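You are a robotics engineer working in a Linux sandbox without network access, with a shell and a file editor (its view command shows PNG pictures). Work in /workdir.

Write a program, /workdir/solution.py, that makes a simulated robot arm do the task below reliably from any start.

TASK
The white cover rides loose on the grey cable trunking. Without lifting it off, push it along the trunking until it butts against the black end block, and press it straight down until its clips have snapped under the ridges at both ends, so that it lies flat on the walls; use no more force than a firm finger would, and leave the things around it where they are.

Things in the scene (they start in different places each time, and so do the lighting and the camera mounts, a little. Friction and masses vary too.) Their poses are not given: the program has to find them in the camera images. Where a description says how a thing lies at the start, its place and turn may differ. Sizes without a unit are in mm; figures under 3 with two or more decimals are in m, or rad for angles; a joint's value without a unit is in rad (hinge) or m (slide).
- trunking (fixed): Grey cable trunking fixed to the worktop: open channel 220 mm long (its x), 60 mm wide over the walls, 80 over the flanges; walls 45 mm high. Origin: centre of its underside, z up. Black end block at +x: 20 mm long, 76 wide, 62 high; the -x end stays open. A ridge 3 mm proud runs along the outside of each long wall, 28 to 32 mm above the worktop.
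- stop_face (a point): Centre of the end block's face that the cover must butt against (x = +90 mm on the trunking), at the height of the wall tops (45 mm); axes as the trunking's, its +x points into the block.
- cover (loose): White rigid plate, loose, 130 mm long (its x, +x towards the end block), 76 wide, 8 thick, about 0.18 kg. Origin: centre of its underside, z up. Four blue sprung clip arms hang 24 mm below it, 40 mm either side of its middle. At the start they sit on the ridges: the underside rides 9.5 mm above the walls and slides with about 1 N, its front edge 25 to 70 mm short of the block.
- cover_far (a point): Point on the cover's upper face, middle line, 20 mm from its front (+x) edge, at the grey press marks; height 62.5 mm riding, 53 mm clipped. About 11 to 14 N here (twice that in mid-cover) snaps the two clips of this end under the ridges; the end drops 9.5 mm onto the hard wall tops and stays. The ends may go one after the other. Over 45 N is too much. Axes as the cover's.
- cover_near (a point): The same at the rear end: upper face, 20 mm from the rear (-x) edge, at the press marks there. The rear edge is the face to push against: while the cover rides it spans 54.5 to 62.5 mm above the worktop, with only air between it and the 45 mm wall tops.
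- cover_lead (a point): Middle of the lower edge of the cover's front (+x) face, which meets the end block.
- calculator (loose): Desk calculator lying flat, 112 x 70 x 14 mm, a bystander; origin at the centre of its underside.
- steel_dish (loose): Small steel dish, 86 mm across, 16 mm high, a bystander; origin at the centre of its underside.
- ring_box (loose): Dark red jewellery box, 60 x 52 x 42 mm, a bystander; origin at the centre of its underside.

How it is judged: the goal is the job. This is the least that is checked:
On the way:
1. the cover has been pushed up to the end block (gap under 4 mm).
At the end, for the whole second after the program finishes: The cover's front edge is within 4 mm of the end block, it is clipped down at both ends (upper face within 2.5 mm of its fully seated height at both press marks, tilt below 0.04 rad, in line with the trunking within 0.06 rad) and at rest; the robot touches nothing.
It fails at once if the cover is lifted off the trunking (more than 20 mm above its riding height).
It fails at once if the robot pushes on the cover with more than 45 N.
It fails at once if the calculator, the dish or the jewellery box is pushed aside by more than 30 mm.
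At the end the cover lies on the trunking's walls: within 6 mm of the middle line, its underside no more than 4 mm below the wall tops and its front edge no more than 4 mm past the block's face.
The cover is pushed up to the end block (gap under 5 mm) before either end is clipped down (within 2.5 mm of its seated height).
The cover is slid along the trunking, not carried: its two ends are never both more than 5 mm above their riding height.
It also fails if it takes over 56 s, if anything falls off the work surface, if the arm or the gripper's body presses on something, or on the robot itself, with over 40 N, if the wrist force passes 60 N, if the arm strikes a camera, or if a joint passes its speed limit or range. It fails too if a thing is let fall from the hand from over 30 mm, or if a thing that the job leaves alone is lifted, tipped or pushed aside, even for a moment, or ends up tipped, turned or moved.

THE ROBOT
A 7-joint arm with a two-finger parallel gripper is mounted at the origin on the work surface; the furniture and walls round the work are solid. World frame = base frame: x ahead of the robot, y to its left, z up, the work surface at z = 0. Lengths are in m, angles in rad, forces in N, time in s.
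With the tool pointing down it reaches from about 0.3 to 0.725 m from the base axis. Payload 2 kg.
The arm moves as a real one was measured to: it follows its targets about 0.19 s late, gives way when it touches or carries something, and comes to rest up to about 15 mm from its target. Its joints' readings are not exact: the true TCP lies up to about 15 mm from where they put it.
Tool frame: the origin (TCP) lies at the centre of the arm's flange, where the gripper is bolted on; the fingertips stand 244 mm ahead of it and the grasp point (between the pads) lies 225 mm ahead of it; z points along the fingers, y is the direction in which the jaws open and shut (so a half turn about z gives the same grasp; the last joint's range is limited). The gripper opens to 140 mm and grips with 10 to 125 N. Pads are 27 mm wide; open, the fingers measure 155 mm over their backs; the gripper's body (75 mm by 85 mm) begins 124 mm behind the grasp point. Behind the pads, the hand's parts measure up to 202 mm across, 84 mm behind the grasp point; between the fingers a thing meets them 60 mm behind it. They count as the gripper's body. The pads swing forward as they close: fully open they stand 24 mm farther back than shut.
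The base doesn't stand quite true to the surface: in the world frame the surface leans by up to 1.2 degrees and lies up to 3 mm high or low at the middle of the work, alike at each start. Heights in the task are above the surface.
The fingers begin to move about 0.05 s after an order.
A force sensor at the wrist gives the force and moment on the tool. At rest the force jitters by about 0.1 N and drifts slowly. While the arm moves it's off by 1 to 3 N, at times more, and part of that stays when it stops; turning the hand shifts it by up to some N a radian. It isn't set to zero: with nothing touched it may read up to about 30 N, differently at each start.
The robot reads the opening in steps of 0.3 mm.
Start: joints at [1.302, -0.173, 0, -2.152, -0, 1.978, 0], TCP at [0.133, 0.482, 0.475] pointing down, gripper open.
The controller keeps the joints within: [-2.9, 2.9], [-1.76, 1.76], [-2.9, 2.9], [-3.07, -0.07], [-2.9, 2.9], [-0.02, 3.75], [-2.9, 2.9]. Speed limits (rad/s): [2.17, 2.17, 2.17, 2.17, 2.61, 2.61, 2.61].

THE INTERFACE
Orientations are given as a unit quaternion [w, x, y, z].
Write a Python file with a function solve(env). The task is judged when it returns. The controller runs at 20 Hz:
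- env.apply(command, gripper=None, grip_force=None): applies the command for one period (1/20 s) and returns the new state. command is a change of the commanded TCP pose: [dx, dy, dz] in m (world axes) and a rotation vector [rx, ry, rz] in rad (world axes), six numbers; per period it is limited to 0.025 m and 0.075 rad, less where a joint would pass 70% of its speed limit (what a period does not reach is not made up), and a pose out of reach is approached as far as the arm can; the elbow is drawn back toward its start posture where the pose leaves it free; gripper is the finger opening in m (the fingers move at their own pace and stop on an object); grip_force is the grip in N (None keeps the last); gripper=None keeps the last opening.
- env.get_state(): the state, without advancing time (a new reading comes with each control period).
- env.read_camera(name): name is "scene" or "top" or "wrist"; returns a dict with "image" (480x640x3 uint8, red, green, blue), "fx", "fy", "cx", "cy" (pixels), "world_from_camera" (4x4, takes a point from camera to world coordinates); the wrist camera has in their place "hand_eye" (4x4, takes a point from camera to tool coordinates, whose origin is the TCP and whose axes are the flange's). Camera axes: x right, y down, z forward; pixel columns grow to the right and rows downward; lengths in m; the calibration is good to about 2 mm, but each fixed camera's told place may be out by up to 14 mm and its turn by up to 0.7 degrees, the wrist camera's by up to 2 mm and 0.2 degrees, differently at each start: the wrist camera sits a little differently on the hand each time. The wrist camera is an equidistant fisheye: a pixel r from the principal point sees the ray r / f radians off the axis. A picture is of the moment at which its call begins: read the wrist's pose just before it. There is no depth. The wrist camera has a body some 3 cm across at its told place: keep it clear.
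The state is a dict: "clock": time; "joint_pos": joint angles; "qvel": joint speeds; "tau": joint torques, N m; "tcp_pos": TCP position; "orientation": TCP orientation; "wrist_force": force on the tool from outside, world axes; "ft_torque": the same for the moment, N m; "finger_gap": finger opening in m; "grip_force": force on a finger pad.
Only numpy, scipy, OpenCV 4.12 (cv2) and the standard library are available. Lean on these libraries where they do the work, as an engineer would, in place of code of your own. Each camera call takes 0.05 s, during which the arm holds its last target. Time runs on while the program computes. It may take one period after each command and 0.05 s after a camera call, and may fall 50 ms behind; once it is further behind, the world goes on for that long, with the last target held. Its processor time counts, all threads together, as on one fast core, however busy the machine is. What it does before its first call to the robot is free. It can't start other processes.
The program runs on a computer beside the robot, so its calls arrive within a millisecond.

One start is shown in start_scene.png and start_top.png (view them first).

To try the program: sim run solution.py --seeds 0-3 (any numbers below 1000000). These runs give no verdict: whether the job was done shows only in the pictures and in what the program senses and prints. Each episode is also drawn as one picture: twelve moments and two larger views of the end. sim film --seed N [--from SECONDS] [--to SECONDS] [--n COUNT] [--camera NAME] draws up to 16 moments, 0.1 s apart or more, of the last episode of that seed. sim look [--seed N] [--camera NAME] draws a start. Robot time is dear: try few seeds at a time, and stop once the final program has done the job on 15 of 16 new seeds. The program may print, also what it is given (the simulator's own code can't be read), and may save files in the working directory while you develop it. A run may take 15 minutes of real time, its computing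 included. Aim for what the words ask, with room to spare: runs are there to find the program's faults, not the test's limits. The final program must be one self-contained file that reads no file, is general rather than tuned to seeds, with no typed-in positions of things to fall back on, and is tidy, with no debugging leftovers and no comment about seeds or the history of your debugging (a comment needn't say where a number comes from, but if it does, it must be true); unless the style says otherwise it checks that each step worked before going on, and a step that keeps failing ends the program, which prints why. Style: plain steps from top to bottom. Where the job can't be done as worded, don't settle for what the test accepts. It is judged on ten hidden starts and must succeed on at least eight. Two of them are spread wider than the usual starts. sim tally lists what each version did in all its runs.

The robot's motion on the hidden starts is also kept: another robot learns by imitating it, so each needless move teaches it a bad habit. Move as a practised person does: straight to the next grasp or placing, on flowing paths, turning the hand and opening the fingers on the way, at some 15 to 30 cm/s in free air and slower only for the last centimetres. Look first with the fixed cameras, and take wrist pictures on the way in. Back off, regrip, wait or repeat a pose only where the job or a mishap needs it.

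View /workdir/start_scene.png

View /workdir/start_top.png

```bash
cd /workdir; ls -la; sim --help; sim run --help; sim look --help; nproc; python3 -V
```

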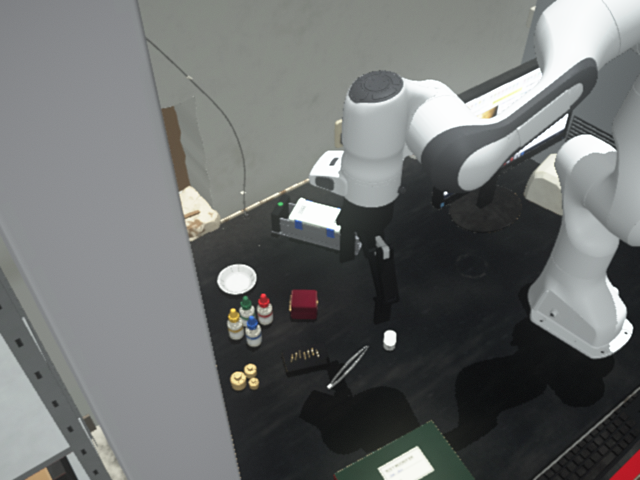

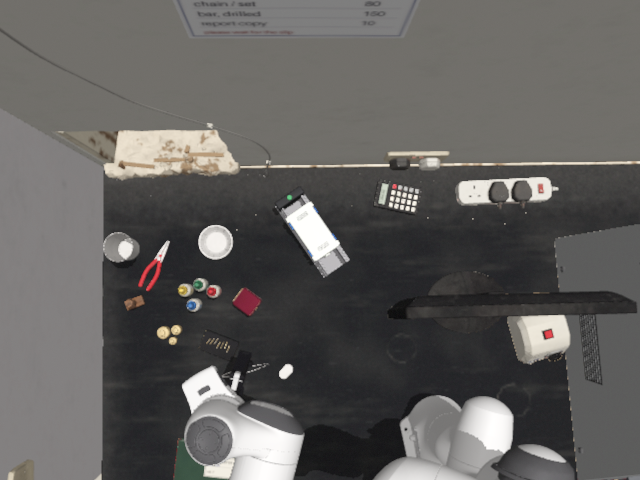

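```text
total 716
drwxr-xr-x  3 agent agent   4096 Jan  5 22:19 .
drwxr-xr-x 23 root  root    4096 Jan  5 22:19 ..
drwxr-xr-x  2 agent agent   4096 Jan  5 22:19 pics
-rw-r--r--  1 agent agent 370163 Jan  1  1970 start_scene.png
-rw-r--r--  1 agent agent 345343 Jan  1  1970 start_top.png
usage: sim [-h] {run,look,film,tally} ...

positional arguments:
  {run,look,film,tally}

options:
  -h, --help            show this help message and exit
usage: sim run [-h] [--seeds SEEDS] [--film] program

positional arguments:
  program

options:
  -h, --help     show this help message and exit
  --seeds SEEDS
  --film
usage: sim look [-h] [--seed SEED] [--camera CAMERA]

options:
  -h, --help       show this help message and exit
  --seed SEED
  --camera CAMERA
4
Python 3.13.15
```

```bash
cd /workdir; for s in 0 1 2 3 4 5 6 7; do sim look --seed $s --camera top; done; sim look --seed 0 --camera wrist; sim look --seed 0; ls -la pics; sim tally
```

```text
picture: /workdir/pics/look_1.png
picture: /workdir/pics/look_2.png
picture: /workdir/pics/look_3.png
picture: /workdir/pics/look_4.png
picture: /workdir/pics/look_5.png
picture: /workdir/pics/look_6.png
picture: /workdir/pics/look_7.png
picture: /workdir/pics/look_8.png
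picture: /workdir/pics/look_9.png
picture: /workdir/pics/look_10.png
total 3540
drwxr-xr-x 2 agent agent   4096 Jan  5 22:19 .
drwxr-xr-x 3 agent agent   4096 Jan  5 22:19 ..
-rw-r--r-- 1 agent agent 335886 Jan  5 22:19 look_1.png
-rw-r--r-- 1 agent agent 377290 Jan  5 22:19 look_10.png
-rw-r--r-- 1 agent agent 343403 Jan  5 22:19 look_2.png
-rw-r--r-- 1 agent agent 348608 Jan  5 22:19 look_3.png
-rw-r--r-- 1 agent agent 338995 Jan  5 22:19 look_4.png
-rw-r--r-- 1 agent agent 343630 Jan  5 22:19 look_5.png
-rw-r--r-- 1 agent agent 346727 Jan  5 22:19 look_6.png
-rw-r--r-- 1 agent agent 334901 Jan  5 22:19 look_7.png
-rw-r--r-- 1 agent agent 347217 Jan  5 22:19 look_8.png
-rw-r--r-- 1 agent agent 482591 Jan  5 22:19 look_9.png
no runs yet
```

```bash
cd /workdir; python3 -c "
import cv2,numpy as np
im=[cv2.imread(f'pics/look_{i}.png')[120:400,120:520] for i in range(1,9)]
im=[cv2.resize(i,None,fx=1.25,fy=1.25,interpolation=cv2.INTER_CUBIC) for i in im]
cv2.imwrite('m.png',np.vstack([np.hstack(im[:4]),np.hstack(im[4:])]))"
```

View /workdir/m.png

View /workdir/pics/look_9.png

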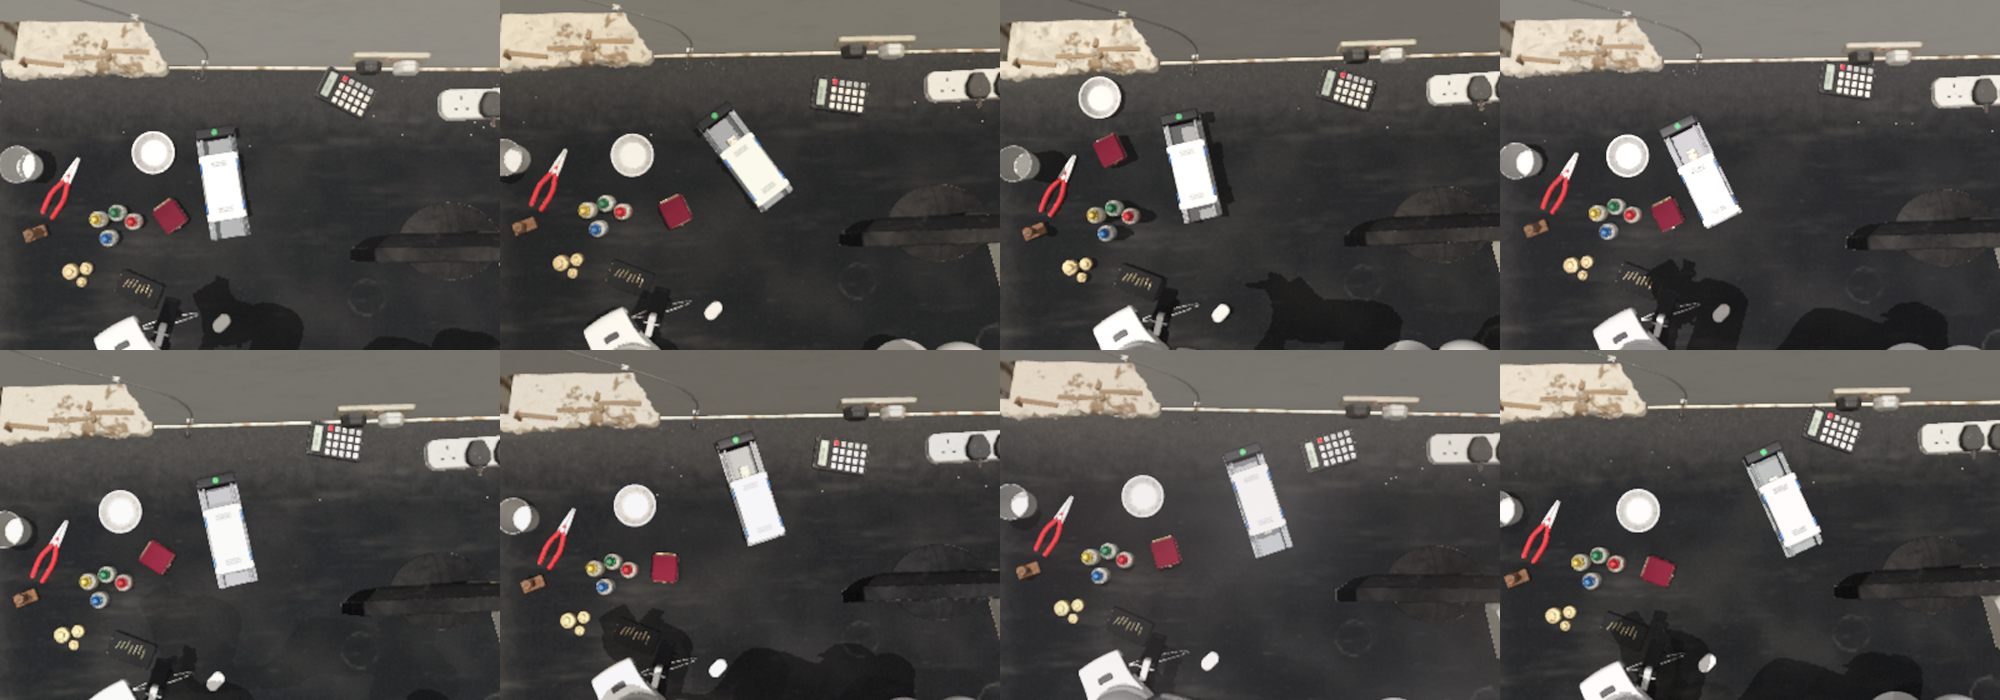

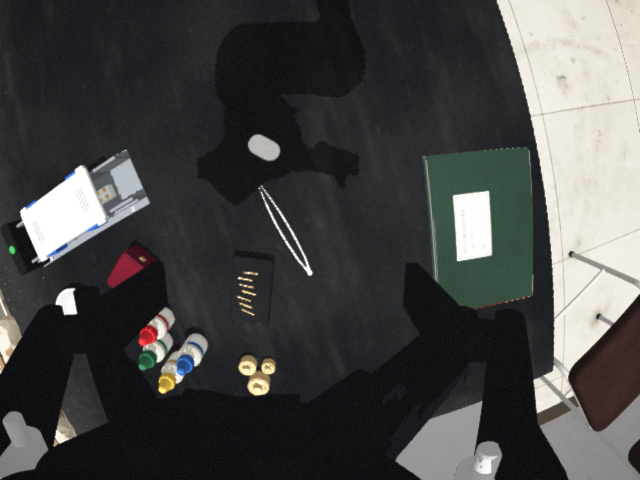

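```bash
cd /workdir; mkdir -p data; cat > cap.py <<'E'
import numpy as np,pickle,time
def solve(env):
    s=env.get_state()
    d={n:env.read_camera(n) for n in ('top','scene','wrist')}
    d['s']=s
    np.set_printoptions(precision=4,suppress=True)
    print(s)
    for n in ('top','scene','wrist'): print(n,{k:v for k,v in d[n].items() if k!='image'})
    k=int(d['top']['image'].sum())%100000
    print('key',k)
    pickle.dump(d,open(f'data/start_{k}.pkl','wb'))
E
sim run cap.py --seeds 0-2; ls data
```

```text
seed 0: ran (1.45 s)
  peaks (forces smoothed over 0.04 s; joint_speed as a share of its limit): {'wrist_N': 0.05, 'joint_speed': 0.0}
  printed:
    {'clock': 0.0, 'joint_pos': array([ 1.302 , -0.1742, -0.0004, -2.151 , -0.    ,  1.9786,  0.    ]), 'qvel': array([-0.0023, -0.0009, -0.0019,  0.0003,  0.0011,  0.0041,  0.0005]), 'tau': array([  0.2059, -24.6742,   0.1001,  23.7647,   0.6687,   2.5174,
            -0.0415]), 'tcp_pos': array([0.133 , 0.482 , 0.4759]), 'orientation': array([-0.0006,  0.7956,  0.6058,  0.0007]), 'wrist_force': array([  7.2818,  13.9714, -23.4005]), 'ft_torque': array([ 0.3638, -0.4575, -0.1618]), 'grip_force': 0.0, 'finger_gap': 0.139988}
    top {'fx': 614.0378110804909, 'fy': 614.0378110804909, 'cx': 313.87372938873756, 'cy': 247.86947610628707, 'world_from_camera': array([[-0.003 , -0.9981,  0.0614,  0.3759],
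           [-0.9998,  0.0018, -0.0202,  0.3706],
           [ 0.0201, -0.0615, -0.9979,  1.5688],
           [ 0.    ,  0.    ,  0.    ,  1.    ]])}
    scene {'fx': 636.5237501639167, 'fy': 636.5237501639167, 'cx': 322.25561551294993, 'cy': 229.60682317961252, 'world_from_camera': array([[-0.6218, -0.5574,  0.5502, -0.3778],
           [-0.7831,  0.4497, -0.4294,  0.9336],
           [-0.0081, -0.6979, -0.7162,  1.1059],
           [ 0.    ,  0.    ,  0.    ,  1.    ]])}
    wrist {'fx': 371.64829954431775, 'fy': 371.64829954431775, 'cx': 316.8749189705205, 'cy': 239.46914229394665, 'hand_eye': array([[-0.0003,  0.9805,  0.1966, -0.0643],
           [-1.    , -0.0003,  0.0001, -0.0213],
           [ 0.0002, -0.1966,  0.9805,  0.019 ],
           [ 0.    ,  0.    ,  0.    ,  1.    ]])}
    key 36112
seed 1: ran (1.45 s)
  peaks (forces smoothed over 0.04 s; joint_speed as a share of its limit): {'wrist_N': 0.05, 'joint_speed': 0.0}
  printed:
    {'clock': 0.0, 'joint_pos': array([ 1.302 , -0.1742, -0.0004, -2.151 ,  0.    ,  1.9786, -0.    ]), 'qvel': array([-0.002 , -0.    ,  0.0024,  0.0023,  0.0014,  0.0023,  0.0012]), 'tau': array([  0.2091, -24.6499,   0.1118,  23.7937,   0.6903,   2.5267,
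            -0.0419]), 'tcp_pos': array([0.133 , 0.482 , 0.4759]), 'orientation': array([-0.0006,  0.7956,  0.6058,  0.0007]), 'wrist_force': array([  2.0739, -13.3365,  -6.0346]), 'ft_torque': array([-0.1543,  0.0336, -0.1427]), 'grip_force': 0.0, 'finger_gap': 0.139988}
    top {'fx': 614.0378110804909, 'fy': 614.0378110804909, 'cx': 313.87372938873756, 'cy': 247.86947610628707, 'world_from_camera': array([[-0.019 , -0.999 ,  0.0406,  0.3659],
           [-0.9996,  0.0183, -0.0194,  0.3627],
           [ 0.0186, -0.041 , -0.999 ,  1.5581],
           [ 0.    ,  0.    ,  0.    ,  1.    ]])}
    scene {'fx': 636.5237501639167, 'fy': 636.5237501639167, 'cx': 322.25561551294993, 'cy': 229.60682317961252, 'world_from_camera': array([[-0.5838, -0.5786,  0.5696, -0.3581],
           [-0.8118,  0.4109, -0.4148,  0.9542],
           [ 0.006 , -0.7046, -0.7096,  1.1006],
           [ 0.    ,  0.    ,  0.    ,  1.    ]])}
    wrist {'fx': 371.64829954431775, 'fy': 371.64829954431775, 'cx': 316.8749189705205, 'cy': 239.46914229394665, 'hand_eye': array([[-0.0003,  0.9805,  0.1966, -0.0643],
           [-1.    , -0.0003,  0.0001, -0.0213],
           [ 0.0002, -0.1966,  0.9805,  0.019 ],
           [ 0.    ,  0.    ,  0.    ,  1.    ]])}
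    key 98177
seed 2: ran (1.45 s)
  peaks (forces smoothed over 0.04 s; joint_speed as a share of its limit): {'wrist_N': 0.05, 'joint_speed': 0.0}
  printed:
    {'clock': 0.0, 'joint_pos': array([ 1.302 , -0.1742, -0.0004, -2.151 , -0.    ,  1.9786,  0.    ]), 'qvel': array([ 0.0014,  0.0009,  0.0013, -0.0013,  0.0011,  0.0012,  0.0005]), 'tau': array([  0.2054, -24.6722,   0.0754,  23.7644,   0.6753,   2.519 ,
            -0.0678]), 'tcp_pos': array([0.133 , 0.482 , 0.4759]), 'orientation': array([-0.0006,  0.7956,  0.6058,  0.0007]), 'wrist_force': array([ -0.5447,  -5.0679, -20.0863]), 'ft_torque': array([ 0.1483,  0.2907, -0.0786]), 'grip_force': 0.0, 'finger_gap': 0.139988}
    top {'fx': 614.0378110804909, 'fy': 614.0378110804909, 'cx': 313.87372938873756, 'cy': 247.86947610628707, 'world_from_camera': array([[-0.0307, -0.9975,  0.0636,  0.359 ],
           [-0.9994,  0.0298, -0.0146,  0.3521],
           [ 0.0126, -0.0641, -0.9979,  1.5961],
           [ 0.    ,  0.    ,  0.    ,  1.    ]])}
    scene {'fx': 636.5237501639167, 'fy': 636.5237501639167, 'cx': 322.25561551294993, 'cy': 229.60682317961252, 'world_from_camera': array([[-0.5911, -0.58  ,  0.5606, -0.385 ],
           [-0.8066,  0.4172, -0.4189,  0.9397],
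           [ 0.0091, -0.6997, -0.7144,  1.1065],
           [ 0.    ,  0.    ,  0.    ,  1.    ]])}
    wrist {'fx': 371.64829954431775, 'fy': 371.64829954431775, 'cx': 316.8749189705205, 'cy': 239.46914229394665, 'hand_eye': array([[-0.0003,  0.9805,  0.1966, -0.0643],
           [-1.    , -0.0003,  0.0001, -0.0213],
           [ 0.0002, -0.1966,  0.9805,  0.019 ],
           [ 0.    ,  0.    ,  0.    ,  1.    ]])}
    key 1476
3 run
start_1476.pkl
start_36112.pkl
start_98177.pkl
```

```bash
cd /workdir; python3 -c "
import cv2,numpy as np,pickle
r=[]
for k in (36112,98177,1476):
    d=pickle.load(open(f'data/start_{k}.pkl','rb'))
    a=d['top']['image'][190:320,240:370]; b=d['scene']['image'][170:330,240:400]; c=d['wrist']['image'][90:290,0:200]
    r.append(np.hstack([cv2.resize(i,(560,560),interpolation=cv2.INTER_CUBIC) for i in (a,b,c)]))
cv2.imwrite('m.png',np.vstack(r)[...,::-1])"
```

View /workdir/m.png

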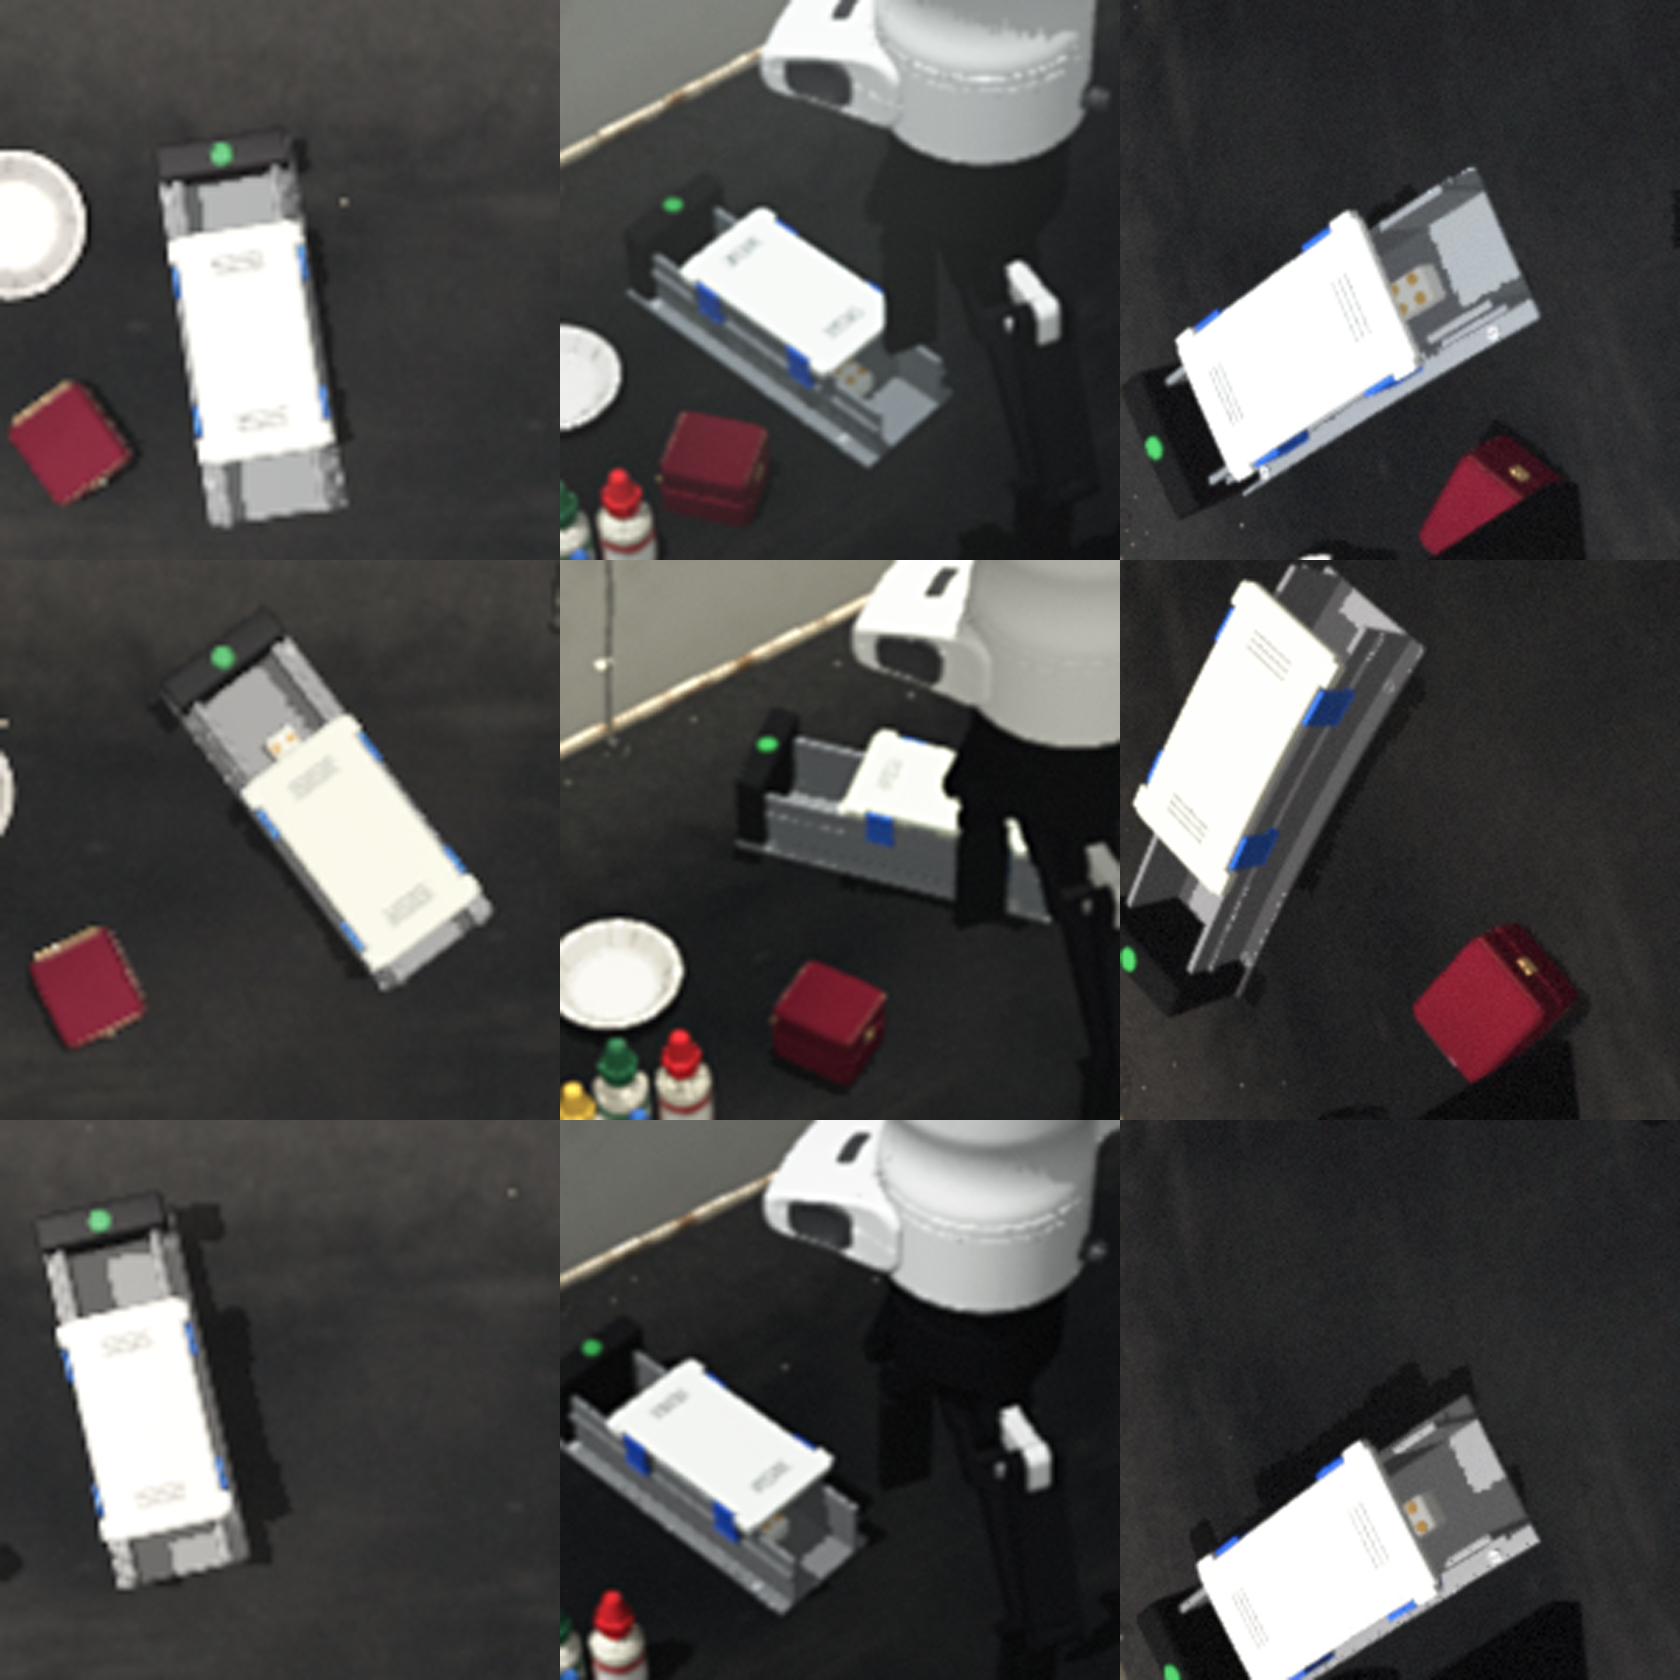

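```bash
cd /workdir; for s in 8 9 10 11 12 13 14 15 16 17 18 19 20 21 22 23; do sim look --seed $s --camera top >/dev/null; done
cat > vis.py <<'E'
import cv2
import numpy as np
from scipy.spatial.transform import Rotation

RIDING_TOP=0.0625
def sample(image, pixels):
    """Bilinear image values at an array (..., 2) of pixel positions."""
    grid = pixels.reshape(-1, pixels.shape[-2], 2).astype(np.float32)
    values = cv2.remap(image, grid, None, cv2.INTER_LINEAR)
    return values.reshape(pixels.shape[:-1] + image.shape[2:])

class View:
    def __init__(self, shot, pose, fisheye):
        self.image = shot["image"]
        self.focal = np.array([shot["fx"], shot["fy"]])
        self.centre = np.array([shot["cx"], shot["cy"]])
        self.turn, self.place = pose[:3, :3], pose[:3, 3]
        self.fisheye = fisheye
    def project(self, points):
        local = (points - self.place) @ self.turn
        if not self.fisheye:
            return self.centre + self.focal * local[..., :2] / local[..., 2:]
        radius = np.linalg.norm(local[..., :2], axis=-1, keepdims=True) + 1e-12
        return self.centre + self.focal * local[..., :2] / radius * np.arctan2(radius, local[..., 2:])
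    def point_at_height(self, pixel, height):
        offset = (pixel - self.centre) / self.focal
        angle = np.linalg.norm(offset)
        ray = [*offset * np.sinc(angle / np.pi), np.cos(angle)] if self.fisheye else [*offset, 1.0]
        ray = self.turn @ ray
        return self.place + ray * (height - self.place[2]) / ray[2]

def axes(yaw):
    return Rotation.from_euler("z", yaw).as_matrix()

def green_spots(image):
    red, green, blue = cv2.split(image)
    mask = (cv2.subtract(green, cv2.max(red, blue)) > 35).astype(np.uint8)
    _, _, stats, centres = cv2.connectedComponentsWithStats(mask)
    return centres[1:][stats[1:, cv2.CC_STAT_AREA] >= 4]

def grid(xs, ys):
    return np.array([[x, y, 0.0] for x in xs for y in ys])

def find_cover(view):
    red, green, blue = cv2.split(view.image.astype(np.float32))
    white, blueness = np.minimum(red, blue), np.clip(blue - red, 0, 80)
    across = np.linspace(-0.028, 0.028, 5)
    along = np.linspace(-0.05, 0.05, 6)
    inner = np.vstack([grid([-0.062, 0.062], across), grid(along, [-0.030, 0.030])])
    outer = np.vstack([grid([-0.068, 0.068], across), grid(along, [-0.038, 0.038])])
    clips = grid([-0.044,-0.036,0.036, 0.044], [-0.035, 0.035])
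    yaws = np.radians(np.arange(-180, 180, 1.5))
    reaches = 0.075 + np.arange(0.0, 0.1, 0.002)
    best = (-np.inf,)
    allc=[]
    for pixel in green_spots(view.image):
        dot = view.point_at_height(pixel, RIDING_TOP)
        ring = sample(white, view.project(dot + grid([-0.115,-0.13], [-0.02,0.02]) @ axes(yaws).transpose(0,2,1))).min(axis=1)
        ys = yaws[np.argsort(ring)[-12:]]
        def look(channel, points):
            local = points - reaches[:, None, None] * [1, 0, 0]
            return sample(channel, view.project(dot + np.einsum("aij,rpj->arpi", axes(ys), local)))
        inside = look(white, inner)
        score = inside.mean(-1) - inside.std(-1) - look(white, outer).mean(-1) + look(blueness, clips).mean(-1)
        a, r = np.unravel_index(score.argmax(), score.shape)
        allc.append(round(float(score[a,r])))
        if score[a, r] > best[0]:
            best = score[a, r], dot - reaches[r] * axes(ys[a])[:, 0], ys[a], dot
    return best+(allc,)
E
cat > t1.py <<'E'
from vis import *
import pickle,time
d=pickle.load(open('data/start_36112.pkl','rb'))['top']
out=[]
for i in list(range(1,9))+list(range(11,27)):
    d['image']=cv2.imread(f'pics/look_{i}.png')[...,::-1].copy()
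    v=View(d,d['world_from_camera'],False);t=time.process_time()
    s,c,y,dot,a=find_cover(v);print(i,a,c.round(3),np.degrees(y).round(1),round(np.linalg.norm(dot-c)-.075,3),round(time.process_time()-t,3))
    p=v.project(c+grid([-.065,.065],[-.038,.038])[[0,1,3,2]]@axes(y).T)
    o=(v.project(c)-60).astype(int)
    im=cv2.resize(d['image'][o[1]:o[1]+120,o[0]:o[0]+120],None,fx=2.5,fy=2.5)
    cv2.polylines(im,[((p-o+.5)*2.5).astype(np.int32)],True,(255,0,0));out.append(im)
cv2.imwrite('m.png',np.vstack([np.hstack(out[i:i+6]) for i in range(0,24,6)])[...,::-1])
E
python3 t1.py; python3 -c "import scipy,numpy;print(scipy.__version__,numpy.__version__)"; python3 -c "import matplotlib"
```

View /workdir/m.png

```text
1 [167, -7] [0.417 0.379 0.062] 9.0 0.034 0.048
2 [146, -3, -28] [0.453 0.316 0.062] 37.5 0.056 0.034
3 [179, -1] [0.442 0.442 0.062] 12.0 0.04 0.01
4 [167, -10] [0.41  0.408 0.062] 25.5 0.066 0.01
5 [150, -28] [0.413 0.37  0.062] 12.0 0.042 0.01
6 [177, -30] [0.472 0.31  0.062] 18.0 0.068 0.009
7 [143, -28] [0.49  0.309 0.062] 18.0 0.024 0.009
8 [166, -33] [0.469 0.248 0.062] 24.0 0.05 0.009
11 [141, -2] [0.376 0.334 0.062] 33.0 0.03 0.01
12 [160, -30] [0.499 0.347 0.062] 30.0 0.036 0.01
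13 [138, -1] [0.445 0.291 0.062] 15.0 0.046 0.009
14 [166, -25] [0.425 0.318 0.062] 9.0 0.064 0.01
15 [162, -31] [0.417 0.36  0.062] 12.0 0.052 0.009
16 [156, -26] [0.443 0.391 0.062] 16.5 0.068 0.009
17 [159, -27] [0.485 0.382 0.062] 34.5 0.042 0.01
18 [118, -21] [0.449 0.426 0.062] 10.5 0.046 0.01
19 [150, -30] [0.421 0.319 0.062] 18.0 0.04 0.01
20 [134, -2] [0.444 0.28  0.062] 21.0 0.062 0.01
21 [149, -30] [0.431 0.348 0.062] 12.0 0.024 0.01
22 [151, -29] [0.486 0.31  0.062] 12.0 0.054 0.009
23 [166, -9, -24] [0.385 0.41  0.062] 24.0 0.052 0.012
24 [145, -27] [0.377 0.33  0.062] 9.0 0.04 0.01
25 [155, -32] [0.445 0.403 0.062] 27.0 0.046 0.009
26 [170, -28] [0.453 0.312 0.062] 10.5 0.038 0.009
1.16.1 2.3.5
Traceback (most recent call last):
  File "<string>", line 1, in <module>
    import matplotlib
ModuleNotFoundError: No module named 'matplotlib'
```

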